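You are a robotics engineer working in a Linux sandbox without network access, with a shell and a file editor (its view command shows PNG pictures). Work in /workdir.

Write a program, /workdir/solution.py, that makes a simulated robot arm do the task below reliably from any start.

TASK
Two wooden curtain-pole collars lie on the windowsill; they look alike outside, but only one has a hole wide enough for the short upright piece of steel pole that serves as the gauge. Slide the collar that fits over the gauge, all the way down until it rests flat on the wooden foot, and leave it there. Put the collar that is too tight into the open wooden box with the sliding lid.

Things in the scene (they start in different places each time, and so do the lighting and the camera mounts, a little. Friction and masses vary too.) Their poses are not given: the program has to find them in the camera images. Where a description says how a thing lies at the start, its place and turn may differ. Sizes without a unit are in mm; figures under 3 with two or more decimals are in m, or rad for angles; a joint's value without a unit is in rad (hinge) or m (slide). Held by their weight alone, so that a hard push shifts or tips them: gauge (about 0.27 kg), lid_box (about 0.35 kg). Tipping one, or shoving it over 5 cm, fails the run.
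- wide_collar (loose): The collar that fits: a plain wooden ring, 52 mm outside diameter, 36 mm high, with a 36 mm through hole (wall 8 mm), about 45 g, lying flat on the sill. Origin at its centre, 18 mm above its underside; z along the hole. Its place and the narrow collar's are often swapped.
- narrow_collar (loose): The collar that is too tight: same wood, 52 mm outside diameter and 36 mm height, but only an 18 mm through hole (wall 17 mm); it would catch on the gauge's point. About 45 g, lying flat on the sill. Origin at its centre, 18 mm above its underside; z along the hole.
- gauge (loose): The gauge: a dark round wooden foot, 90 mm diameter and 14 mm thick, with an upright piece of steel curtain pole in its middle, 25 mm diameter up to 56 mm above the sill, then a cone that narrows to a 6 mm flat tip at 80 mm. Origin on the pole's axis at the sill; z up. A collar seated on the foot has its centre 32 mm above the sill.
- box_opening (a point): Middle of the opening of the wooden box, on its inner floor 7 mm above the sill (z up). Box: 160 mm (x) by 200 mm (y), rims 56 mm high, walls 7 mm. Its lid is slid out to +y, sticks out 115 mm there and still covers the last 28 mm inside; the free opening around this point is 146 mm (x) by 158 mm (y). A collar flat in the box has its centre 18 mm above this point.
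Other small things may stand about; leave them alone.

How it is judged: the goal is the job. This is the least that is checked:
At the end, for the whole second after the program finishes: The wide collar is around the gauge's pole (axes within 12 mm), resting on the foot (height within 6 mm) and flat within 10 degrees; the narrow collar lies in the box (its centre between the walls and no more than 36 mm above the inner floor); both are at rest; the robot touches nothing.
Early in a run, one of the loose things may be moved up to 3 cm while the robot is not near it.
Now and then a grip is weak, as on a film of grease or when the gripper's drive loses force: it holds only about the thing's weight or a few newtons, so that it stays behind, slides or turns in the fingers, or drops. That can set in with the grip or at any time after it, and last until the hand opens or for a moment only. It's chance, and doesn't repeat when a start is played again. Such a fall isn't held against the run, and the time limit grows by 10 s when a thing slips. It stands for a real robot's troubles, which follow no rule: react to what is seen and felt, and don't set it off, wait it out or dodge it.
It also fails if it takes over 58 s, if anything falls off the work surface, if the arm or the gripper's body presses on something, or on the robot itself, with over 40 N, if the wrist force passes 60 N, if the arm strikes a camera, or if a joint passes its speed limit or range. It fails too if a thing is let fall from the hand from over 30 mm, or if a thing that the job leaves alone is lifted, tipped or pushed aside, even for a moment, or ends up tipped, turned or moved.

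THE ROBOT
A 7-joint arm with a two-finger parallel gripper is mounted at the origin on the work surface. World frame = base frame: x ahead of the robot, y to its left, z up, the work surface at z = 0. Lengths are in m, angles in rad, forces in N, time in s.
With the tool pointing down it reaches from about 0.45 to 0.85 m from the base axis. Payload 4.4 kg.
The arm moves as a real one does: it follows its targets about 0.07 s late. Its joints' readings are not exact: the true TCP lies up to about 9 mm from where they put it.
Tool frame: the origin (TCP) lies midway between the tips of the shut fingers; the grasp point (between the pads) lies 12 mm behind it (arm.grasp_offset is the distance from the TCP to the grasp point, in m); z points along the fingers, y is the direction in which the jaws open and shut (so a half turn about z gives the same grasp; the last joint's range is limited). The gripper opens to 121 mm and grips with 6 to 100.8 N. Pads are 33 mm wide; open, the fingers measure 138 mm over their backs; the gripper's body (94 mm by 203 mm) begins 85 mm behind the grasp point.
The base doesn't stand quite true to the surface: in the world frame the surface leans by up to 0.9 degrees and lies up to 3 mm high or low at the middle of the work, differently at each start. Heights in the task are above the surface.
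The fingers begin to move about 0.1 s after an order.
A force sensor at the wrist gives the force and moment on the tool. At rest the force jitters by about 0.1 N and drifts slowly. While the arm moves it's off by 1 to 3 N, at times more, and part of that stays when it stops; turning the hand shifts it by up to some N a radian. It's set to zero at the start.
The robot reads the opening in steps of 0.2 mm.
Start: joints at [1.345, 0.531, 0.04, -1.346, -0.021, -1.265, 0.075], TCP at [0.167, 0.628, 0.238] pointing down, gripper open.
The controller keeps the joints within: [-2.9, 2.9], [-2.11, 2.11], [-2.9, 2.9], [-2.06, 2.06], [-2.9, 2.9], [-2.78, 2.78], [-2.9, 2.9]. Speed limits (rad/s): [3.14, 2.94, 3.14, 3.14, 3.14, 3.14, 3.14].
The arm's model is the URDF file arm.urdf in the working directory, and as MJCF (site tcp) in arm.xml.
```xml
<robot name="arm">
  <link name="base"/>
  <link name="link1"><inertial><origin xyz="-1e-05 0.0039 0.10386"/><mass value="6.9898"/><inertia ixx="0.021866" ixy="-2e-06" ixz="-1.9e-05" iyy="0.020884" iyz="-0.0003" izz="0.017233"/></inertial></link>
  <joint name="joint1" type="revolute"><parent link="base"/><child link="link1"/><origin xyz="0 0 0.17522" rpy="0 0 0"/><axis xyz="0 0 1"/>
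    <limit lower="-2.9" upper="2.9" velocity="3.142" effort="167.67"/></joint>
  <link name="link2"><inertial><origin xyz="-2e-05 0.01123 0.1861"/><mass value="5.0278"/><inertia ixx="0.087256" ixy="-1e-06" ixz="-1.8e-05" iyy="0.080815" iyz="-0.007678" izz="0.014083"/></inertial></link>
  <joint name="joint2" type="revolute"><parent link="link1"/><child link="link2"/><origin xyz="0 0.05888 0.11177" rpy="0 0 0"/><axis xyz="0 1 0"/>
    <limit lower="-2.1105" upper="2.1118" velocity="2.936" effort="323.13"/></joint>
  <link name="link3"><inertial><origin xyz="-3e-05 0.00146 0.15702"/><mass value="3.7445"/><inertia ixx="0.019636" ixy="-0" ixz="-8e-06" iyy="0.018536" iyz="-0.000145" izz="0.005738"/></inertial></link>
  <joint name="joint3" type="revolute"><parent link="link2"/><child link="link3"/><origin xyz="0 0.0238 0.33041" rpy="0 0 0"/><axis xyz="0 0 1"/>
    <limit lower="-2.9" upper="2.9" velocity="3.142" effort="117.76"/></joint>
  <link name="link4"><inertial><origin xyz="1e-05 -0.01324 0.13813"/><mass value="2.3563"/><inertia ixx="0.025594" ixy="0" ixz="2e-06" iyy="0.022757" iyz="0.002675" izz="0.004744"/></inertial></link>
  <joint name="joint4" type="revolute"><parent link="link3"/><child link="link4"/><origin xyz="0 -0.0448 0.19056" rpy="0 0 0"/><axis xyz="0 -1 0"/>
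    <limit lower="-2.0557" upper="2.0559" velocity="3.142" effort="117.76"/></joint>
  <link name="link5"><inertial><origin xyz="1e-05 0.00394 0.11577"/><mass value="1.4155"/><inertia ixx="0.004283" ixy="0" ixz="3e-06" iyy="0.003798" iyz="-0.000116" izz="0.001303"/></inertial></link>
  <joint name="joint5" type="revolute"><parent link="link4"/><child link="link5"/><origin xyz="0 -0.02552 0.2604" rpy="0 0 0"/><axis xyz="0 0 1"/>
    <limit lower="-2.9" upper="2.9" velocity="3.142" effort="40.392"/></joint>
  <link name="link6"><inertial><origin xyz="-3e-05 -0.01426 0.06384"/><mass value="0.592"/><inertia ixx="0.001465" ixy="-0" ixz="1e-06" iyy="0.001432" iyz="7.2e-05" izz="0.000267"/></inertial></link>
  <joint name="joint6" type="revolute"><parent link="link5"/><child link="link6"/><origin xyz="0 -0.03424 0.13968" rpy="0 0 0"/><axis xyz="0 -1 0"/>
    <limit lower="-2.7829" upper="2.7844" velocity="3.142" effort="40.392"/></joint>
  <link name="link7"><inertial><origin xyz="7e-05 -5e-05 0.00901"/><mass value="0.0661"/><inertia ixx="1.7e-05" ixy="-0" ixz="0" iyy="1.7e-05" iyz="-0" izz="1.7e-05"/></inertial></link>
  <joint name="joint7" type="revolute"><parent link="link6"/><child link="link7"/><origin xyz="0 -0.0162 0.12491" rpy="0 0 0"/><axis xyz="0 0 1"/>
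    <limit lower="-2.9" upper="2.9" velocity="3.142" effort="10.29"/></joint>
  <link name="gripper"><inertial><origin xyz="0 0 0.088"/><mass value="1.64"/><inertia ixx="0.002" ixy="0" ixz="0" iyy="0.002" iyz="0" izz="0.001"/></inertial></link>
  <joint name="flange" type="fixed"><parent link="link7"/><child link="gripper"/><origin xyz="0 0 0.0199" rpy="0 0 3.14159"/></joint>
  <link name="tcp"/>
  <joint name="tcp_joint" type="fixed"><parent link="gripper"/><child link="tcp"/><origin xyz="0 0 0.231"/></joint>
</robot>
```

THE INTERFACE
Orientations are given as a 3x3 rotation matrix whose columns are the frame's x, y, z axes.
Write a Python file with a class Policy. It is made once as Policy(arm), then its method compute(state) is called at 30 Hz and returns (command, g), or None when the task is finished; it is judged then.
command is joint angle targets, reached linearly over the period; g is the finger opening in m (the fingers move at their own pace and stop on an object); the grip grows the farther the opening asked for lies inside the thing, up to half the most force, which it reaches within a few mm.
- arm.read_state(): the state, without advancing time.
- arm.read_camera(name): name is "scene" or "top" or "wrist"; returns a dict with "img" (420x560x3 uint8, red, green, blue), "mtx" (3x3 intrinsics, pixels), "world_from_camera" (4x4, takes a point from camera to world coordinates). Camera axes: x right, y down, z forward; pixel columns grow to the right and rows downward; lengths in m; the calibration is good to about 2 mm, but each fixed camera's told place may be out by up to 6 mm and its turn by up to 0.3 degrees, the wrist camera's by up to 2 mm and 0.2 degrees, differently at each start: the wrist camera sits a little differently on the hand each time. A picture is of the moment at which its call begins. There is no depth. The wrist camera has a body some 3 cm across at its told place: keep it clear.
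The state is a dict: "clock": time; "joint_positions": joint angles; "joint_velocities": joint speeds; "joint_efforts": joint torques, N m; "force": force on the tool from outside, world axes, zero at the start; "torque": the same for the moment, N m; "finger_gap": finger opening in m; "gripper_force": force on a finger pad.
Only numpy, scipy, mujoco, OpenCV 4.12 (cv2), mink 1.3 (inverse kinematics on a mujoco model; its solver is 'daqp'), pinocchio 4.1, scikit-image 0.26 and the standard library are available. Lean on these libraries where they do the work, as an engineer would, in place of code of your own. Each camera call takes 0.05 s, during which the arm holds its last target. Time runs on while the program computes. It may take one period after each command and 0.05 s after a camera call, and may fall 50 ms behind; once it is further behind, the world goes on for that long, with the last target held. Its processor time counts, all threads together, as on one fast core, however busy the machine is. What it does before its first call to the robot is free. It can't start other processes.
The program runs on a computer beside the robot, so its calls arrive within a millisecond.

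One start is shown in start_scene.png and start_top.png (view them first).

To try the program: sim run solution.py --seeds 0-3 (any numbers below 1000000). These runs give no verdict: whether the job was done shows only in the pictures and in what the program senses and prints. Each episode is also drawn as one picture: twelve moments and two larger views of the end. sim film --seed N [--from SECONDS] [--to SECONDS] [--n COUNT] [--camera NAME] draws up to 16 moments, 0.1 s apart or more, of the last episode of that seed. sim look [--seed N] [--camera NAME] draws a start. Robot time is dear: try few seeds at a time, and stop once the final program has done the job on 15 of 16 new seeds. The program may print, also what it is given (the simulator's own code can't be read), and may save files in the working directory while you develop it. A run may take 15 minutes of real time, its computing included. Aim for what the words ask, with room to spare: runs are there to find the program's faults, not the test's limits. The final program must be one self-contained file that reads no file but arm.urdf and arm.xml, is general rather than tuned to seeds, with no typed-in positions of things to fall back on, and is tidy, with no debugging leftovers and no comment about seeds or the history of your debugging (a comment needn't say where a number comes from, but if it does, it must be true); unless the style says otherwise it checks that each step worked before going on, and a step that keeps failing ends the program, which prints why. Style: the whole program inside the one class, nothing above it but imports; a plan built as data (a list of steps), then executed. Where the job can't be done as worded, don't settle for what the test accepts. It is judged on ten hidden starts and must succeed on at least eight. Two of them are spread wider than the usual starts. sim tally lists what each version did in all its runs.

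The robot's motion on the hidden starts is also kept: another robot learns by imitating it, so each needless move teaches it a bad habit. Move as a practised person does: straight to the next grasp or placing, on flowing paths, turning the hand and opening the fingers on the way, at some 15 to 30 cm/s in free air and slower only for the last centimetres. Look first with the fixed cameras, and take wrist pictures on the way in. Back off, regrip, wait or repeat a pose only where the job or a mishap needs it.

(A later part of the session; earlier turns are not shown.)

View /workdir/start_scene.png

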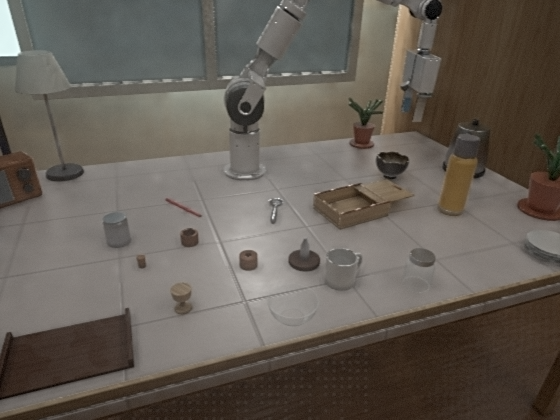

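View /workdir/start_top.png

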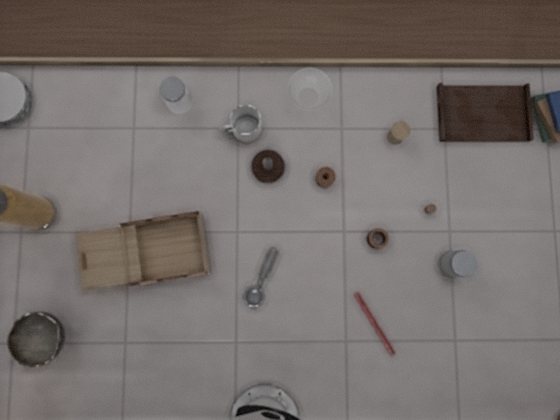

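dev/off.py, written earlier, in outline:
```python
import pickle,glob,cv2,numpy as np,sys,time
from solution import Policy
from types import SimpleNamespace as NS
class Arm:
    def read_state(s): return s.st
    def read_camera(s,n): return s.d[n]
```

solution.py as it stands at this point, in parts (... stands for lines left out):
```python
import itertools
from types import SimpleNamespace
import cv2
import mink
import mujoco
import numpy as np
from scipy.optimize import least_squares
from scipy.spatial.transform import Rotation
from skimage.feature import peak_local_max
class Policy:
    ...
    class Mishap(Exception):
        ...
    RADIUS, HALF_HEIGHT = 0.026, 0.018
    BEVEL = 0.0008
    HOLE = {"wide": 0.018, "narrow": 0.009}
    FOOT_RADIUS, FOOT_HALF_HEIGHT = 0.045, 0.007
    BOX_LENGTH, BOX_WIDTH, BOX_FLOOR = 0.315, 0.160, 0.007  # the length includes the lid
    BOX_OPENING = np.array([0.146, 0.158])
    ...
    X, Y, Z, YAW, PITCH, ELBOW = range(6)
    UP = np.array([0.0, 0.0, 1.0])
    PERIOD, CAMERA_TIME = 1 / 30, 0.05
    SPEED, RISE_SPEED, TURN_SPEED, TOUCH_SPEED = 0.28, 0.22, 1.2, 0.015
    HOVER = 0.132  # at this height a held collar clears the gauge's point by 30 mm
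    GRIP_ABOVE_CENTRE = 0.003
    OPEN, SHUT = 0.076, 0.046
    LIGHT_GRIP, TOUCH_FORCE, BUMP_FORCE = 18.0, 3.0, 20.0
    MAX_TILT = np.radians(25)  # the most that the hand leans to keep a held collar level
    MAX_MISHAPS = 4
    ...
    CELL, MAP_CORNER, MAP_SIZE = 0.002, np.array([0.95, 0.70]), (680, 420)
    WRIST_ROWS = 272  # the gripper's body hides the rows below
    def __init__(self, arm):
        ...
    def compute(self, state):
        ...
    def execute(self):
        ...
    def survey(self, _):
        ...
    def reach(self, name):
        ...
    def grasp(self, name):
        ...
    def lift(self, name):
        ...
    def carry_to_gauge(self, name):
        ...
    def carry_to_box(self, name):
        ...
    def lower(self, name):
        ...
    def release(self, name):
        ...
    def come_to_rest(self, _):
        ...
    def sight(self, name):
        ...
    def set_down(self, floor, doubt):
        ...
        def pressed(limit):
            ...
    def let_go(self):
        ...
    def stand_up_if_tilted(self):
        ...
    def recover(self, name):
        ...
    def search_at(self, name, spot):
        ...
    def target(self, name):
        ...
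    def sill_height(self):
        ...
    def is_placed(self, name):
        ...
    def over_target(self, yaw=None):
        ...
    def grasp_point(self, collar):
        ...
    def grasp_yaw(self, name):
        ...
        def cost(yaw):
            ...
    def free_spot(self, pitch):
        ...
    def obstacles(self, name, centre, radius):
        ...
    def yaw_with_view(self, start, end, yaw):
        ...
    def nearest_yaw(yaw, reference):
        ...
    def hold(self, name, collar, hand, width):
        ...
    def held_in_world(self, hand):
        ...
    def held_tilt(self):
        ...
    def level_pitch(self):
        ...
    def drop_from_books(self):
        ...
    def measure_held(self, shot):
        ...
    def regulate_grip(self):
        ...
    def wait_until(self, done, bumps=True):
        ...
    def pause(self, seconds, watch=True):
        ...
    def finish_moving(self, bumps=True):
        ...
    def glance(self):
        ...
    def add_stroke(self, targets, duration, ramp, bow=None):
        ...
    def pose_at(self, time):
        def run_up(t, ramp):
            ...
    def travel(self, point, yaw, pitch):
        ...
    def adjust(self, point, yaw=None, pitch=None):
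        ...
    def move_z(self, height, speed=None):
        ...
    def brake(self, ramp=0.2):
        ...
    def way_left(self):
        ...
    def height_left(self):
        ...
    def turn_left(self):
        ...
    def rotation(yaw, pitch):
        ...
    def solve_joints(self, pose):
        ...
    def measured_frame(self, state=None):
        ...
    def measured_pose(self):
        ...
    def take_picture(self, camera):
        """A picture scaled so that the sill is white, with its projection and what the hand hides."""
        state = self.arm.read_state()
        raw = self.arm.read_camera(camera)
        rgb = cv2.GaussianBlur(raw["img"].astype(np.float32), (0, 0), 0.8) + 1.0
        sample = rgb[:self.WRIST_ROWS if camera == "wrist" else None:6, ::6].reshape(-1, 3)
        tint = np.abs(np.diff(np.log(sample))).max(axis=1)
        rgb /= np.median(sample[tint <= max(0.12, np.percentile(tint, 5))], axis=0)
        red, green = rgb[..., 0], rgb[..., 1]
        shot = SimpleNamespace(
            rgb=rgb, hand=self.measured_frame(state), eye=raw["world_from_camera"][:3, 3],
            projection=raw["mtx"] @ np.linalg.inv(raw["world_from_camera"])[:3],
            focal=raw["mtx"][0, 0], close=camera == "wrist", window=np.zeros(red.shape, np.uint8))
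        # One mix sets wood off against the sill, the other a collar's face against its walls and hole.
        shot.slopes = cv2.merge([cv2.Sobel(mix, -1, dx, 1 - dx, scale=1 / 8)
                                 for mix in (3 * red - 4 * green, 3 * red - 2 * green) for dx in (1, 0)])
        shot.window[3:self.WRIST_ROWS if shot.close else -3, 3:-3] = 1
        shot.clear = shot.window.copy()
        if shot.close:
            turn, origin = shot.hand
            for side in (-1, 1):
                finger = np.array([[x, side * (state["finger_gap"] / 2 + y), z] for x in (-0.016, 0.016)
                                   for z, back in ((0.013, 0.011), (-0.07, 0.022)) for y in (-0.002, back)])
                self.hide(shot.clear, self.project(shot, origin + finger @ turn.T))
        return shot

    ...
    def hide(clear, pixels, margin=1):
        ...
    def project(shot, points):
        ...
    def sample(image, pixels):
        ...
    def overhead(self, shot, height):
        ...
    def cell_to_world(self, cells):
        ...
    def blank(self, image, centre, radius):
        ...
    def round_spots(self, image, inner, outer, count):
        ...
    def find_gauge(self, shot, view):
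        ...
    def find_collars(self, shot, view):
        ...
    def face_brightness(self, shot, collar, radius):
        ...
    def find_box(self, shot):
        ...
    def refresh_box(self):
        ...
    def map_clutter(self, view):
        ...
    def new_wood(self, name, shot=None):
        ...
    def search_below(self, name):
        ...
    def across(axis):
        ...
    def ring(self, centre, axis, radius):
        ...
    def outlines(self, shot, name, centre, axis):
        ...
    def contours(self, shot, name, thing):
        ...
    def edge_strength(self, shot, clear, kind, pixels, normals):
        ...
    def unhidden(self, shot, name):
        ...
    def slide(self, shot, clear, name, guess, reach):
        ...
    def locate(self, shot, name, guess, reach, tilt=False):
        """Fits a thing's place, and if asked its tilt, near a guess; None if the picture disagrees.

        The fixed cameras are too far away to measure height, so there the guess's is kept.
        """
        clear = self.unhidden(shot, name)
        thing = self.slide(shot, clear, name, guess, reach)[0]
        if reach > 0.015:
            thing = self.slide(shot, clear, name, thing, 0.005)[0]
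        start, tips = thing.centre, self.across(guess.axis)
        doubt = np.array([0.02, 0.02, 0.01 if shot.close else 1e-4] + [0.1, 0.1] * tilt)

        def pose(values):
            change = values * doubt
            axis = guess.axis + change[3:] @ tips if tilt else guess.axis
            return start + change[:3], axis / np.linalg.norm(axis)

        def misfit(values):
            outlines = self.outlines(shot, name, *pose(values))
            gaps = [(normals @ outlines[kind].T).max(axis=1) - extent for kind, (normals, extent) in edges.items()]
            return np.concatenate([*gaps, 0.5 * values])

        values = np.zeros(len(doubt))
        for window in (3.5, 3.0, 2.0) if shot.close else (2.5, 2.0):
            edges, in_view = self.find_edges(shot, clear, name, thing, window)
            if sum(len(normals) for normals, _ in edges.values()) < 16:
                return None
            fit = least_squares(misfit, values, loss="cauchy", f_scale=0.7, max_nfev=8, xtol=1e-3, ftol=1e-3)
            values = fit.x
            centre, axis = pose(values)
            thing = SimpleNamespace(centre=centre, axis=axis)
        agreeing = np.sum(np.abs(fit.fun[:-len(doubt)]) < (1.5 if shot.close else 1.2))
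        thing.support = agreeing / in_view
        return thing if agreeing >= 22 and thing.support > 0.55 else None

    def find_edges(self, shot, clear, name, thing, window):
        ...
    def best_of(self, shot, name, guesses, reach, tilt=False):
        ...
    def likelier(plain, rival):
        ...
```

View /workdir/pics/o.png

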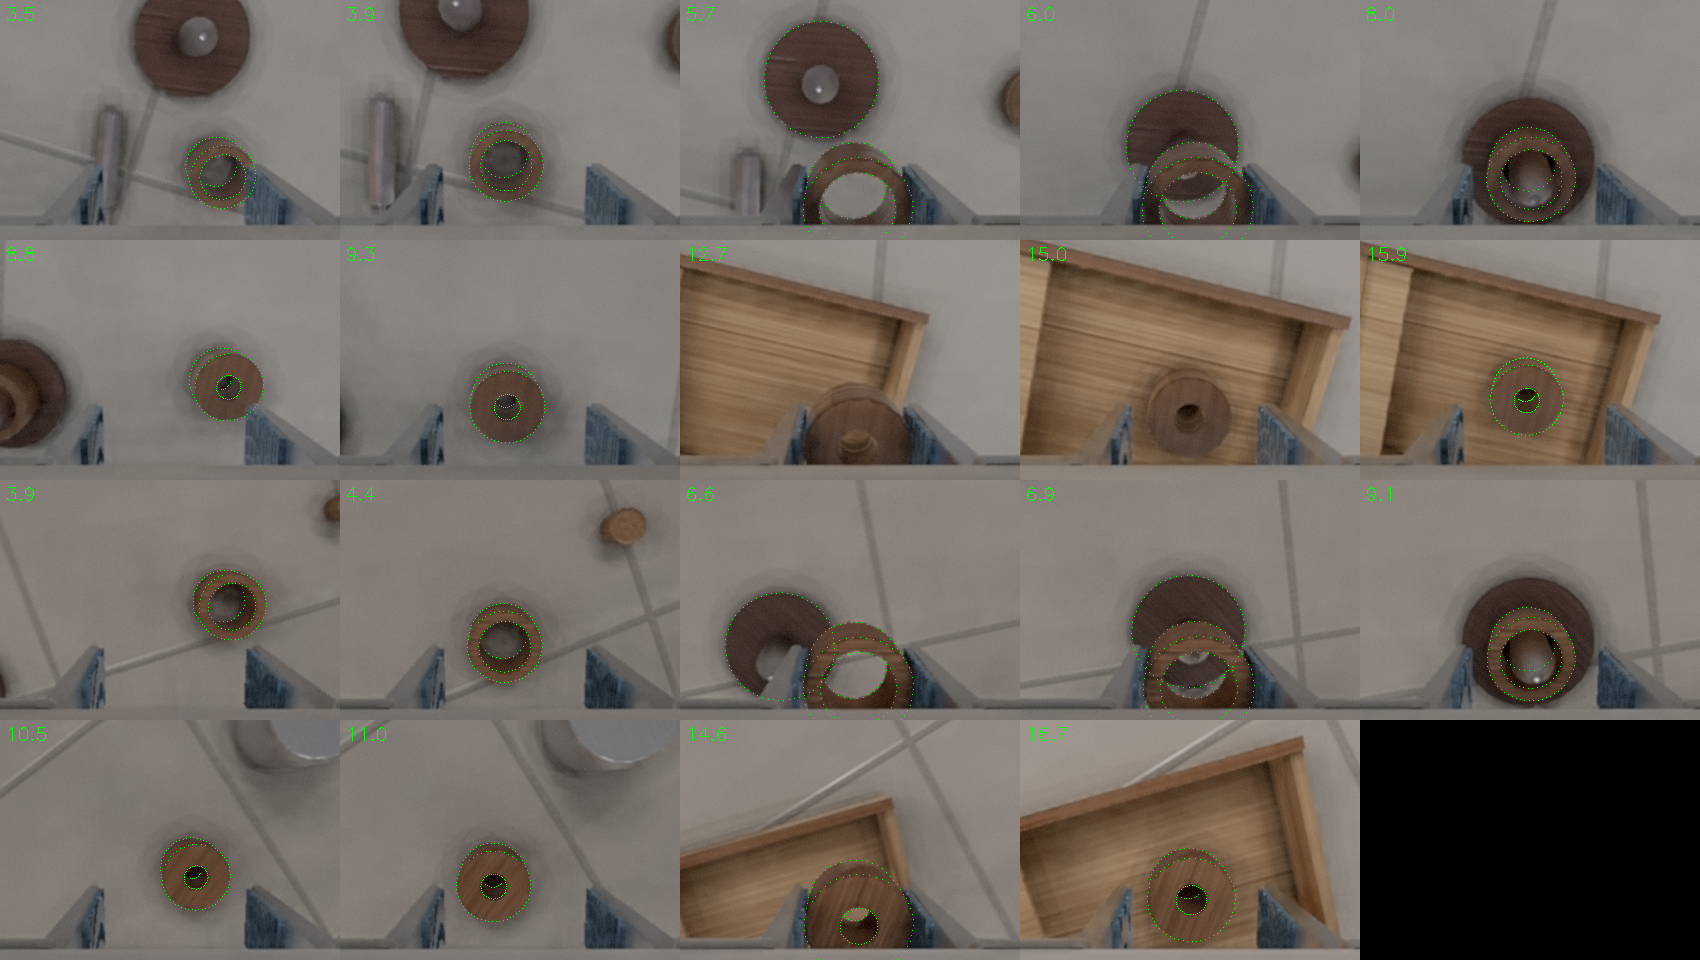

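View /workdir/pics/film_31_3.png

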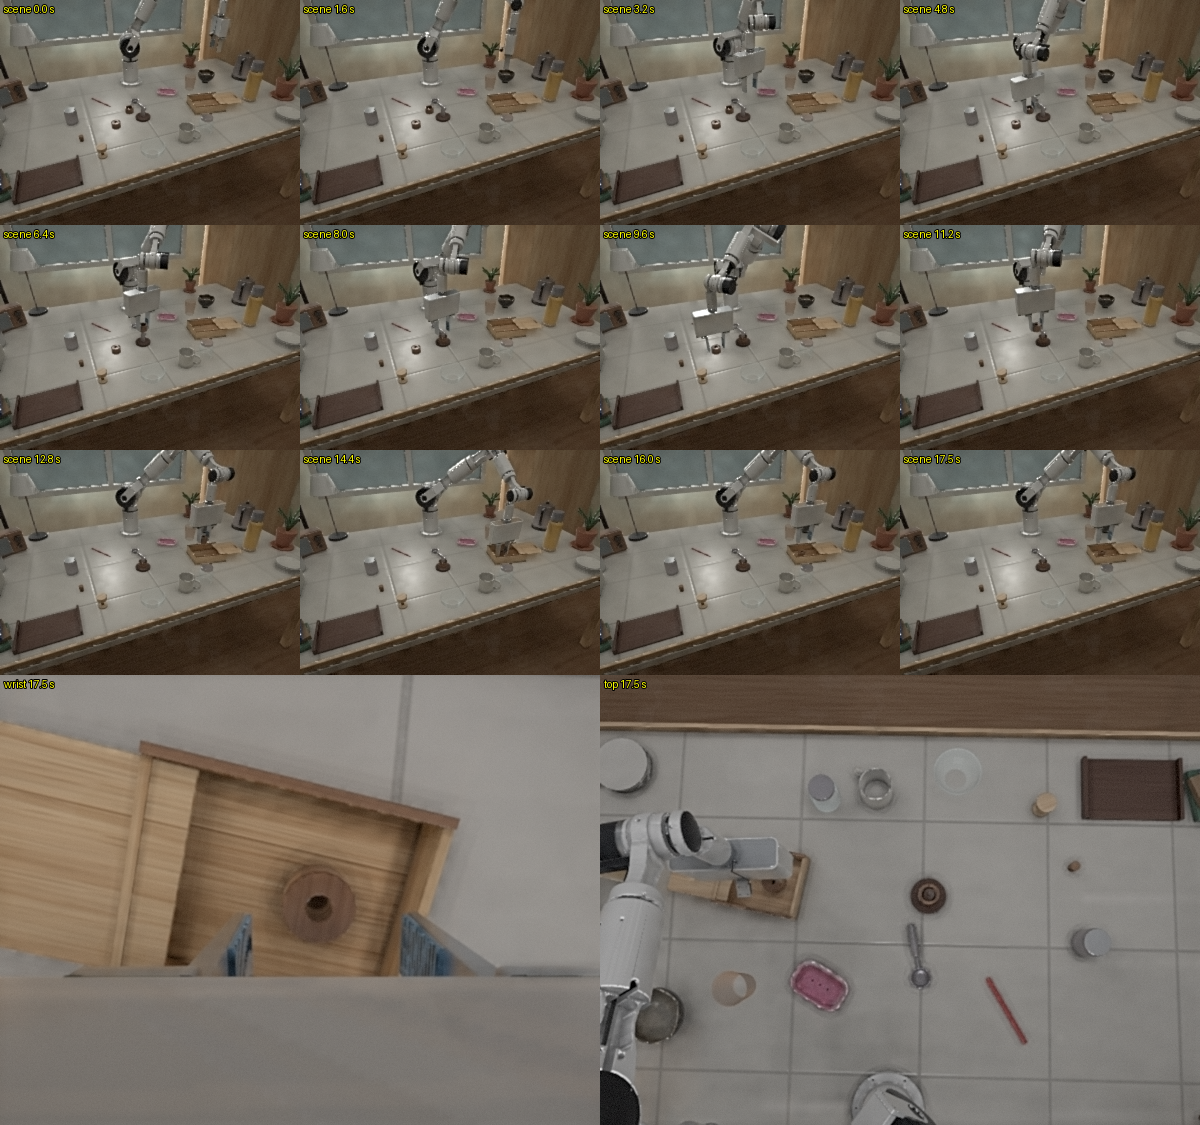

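```bash
cd /workdir; cat > dev/refit.py <<'E'
from off import *
import collections
res=collections.defaultdict(list)
for fn in sorted(glob.glob(sys.argv[1])):
    log,shots=pickle.load(open(fn,'rb'))
    for s in shots:
        if s['name']!='wrist':continue
        a=Arm();p=Policy(a);a.d={'wrist':s};p.state=a.st=s['state'];shot=p.take_picture('wrist');done=set()
        for name,t,g in s['fits']:
            if name in done: continue
            done.add(name);g=NS(**(t or g))
            held=name!='gauge' and s['state']['finger_gap']<.056
            if held: p.hold(name,g,shot.hand,.052)
            k=name+('-held' if held else '-box' if name=='narrow' and g.centre[1]>.1 else '-seat' if name=='wide' and g.centre[2]>.028 else '')
            r=p.locate(shot,name,g,.008);res[k].append(r.support if r else 0)
            if not held and name!='gauge':
                for d in ((.045,0,0),(0,.05,0),(0,-.05,0)):
                    r=p.locate(shot,name,NS(centre=g.centre+d,axis=g.axis),.012);res['false '+k].append(r.support if r else 0)
                r=p.locate(shot,'wide' if name=='narrow' else 'narrow',g,.008);res['swapped '+k].append(r.support if r else 0)
for k in sorted(res):
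    v=np.sort(res[k]);print(k,len(v),(v[::-1] if k[:2] in('fa','sw') else v)[:10].round(2),'med %.2f'%np.median(v))
E
cp solution.py dev/keep.py; sed -i 's/thing.support > 0.55/thing.support > 0.1/' solution.py; python3 dev/refit.py 'data/a_*'; sed -i 's/(3 \* red - 4 \* green, /(3 * red - 5 * green + rgb[..., 2], /' solution.py; echo; python3 dev/refit.py 'data/a_*'; cp dev/keep.py solution.py
```

```text
false narrow 24 [0 0 0 0 0 0 0 0 0 0] med 0.00
false narrow-box 15 [0 0 0 0 0 0 0 0 0 0] med 0.00
false wide 24 [0.21 0.   0.   0.   0.   0.   0.   0.   0.   0.  ] med 0.00
false wide-seat 12 [0 0 0 0 0 0 0 0 0 0] med 0.00
gauge 8 [0.87 0.97 0.98 1.   1.   1.   1.   1.  ] med 1.00
narrow 8 [0.8  0.87 0.87 0.92 0.93 0.94 0.94 0.95] med 0.92
narrow-box 5 [0.53 0.6  0.81 0.87 0.89] med 0.81
narrow-held 4 [0.42 0.61 0.62 0.79] med 0.62
swapped narrow 8 [0.66 0.57 0.57 0.56 0.56 0.55 0.54 0.5 ] med 0.56
swapped narrow-box 5 [0.49 0.44 0.42 0.24 0.24] med 0.42
swapped wide 8 [0.66 0.65 0.63 0.63 0.63 0.59 0.5  0.48] med 0.63
swapped wide-seat 4 [0.55 0.51 0.51 0.35] med 0.51
wide 8 [0.68 0.81 0.82 0.86 0.89 0.9  0.9  0.91] med 0.88
wide-held 8 [0.66 0.67 0.69 0.73 0.77 0.81 0.83 0.9 ] med 0.75
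wide-seat 4 [0.6  0.68 0.73 0.77] med 0.71

false narrow 24 [0 0 0 0 0 0 0 0 0 0] med 0.00
false narrow-box 15 [0 0 0 0 0 0 0 0 0 0] med 0.00
false wide 24 [0.21 0.17 0.   0.   0.   0.   0.   0.   0.   0.  ] med 0.00
false wide-seat 12 [0 0 0 0 0 0 0 0 0 0] med 0.00
gauge 8 [0.87 0.97 0.98 1.   1.   1.   1.   1.  ] med 1.00
narrow 8 [0.79 0.85 0.87 0.9  0.95 0.95 0.96 0.98] med 0.93
narrow-box 5 [0.58 0.67 0.84 0.87 0.88] med 0.84
narrow-held 4 [0.51 0.6  0.68 0.78] med 0.64
swapped narrow 8 [0.66 0.59 0.59 0.56 0.56 0.54 0.54 0.53] med 0.56
swapped narrow-box 5 [0.48 0.44 0.43 0.31 0.3 ] med 0.43
swapped wide 8 [0.65 0.65 0.63 0.63 0.62 0.57 0.46 0.46] med 0.62
swapped wide-seat 4 [0.52 0.51 0.46 0.32] med 0.48
wide 8 [0.66 0.78 0.78 0.83 0.88 0.9  0.9  0.9 ] med 0.85
wide-held 8 [0.64 0.69 0.69 0.74 0.79 0.79 0.84 0.9 ] med 0.76
wide-seat 4 [0.59 0.67 0.72 0.74] med 0.70
```

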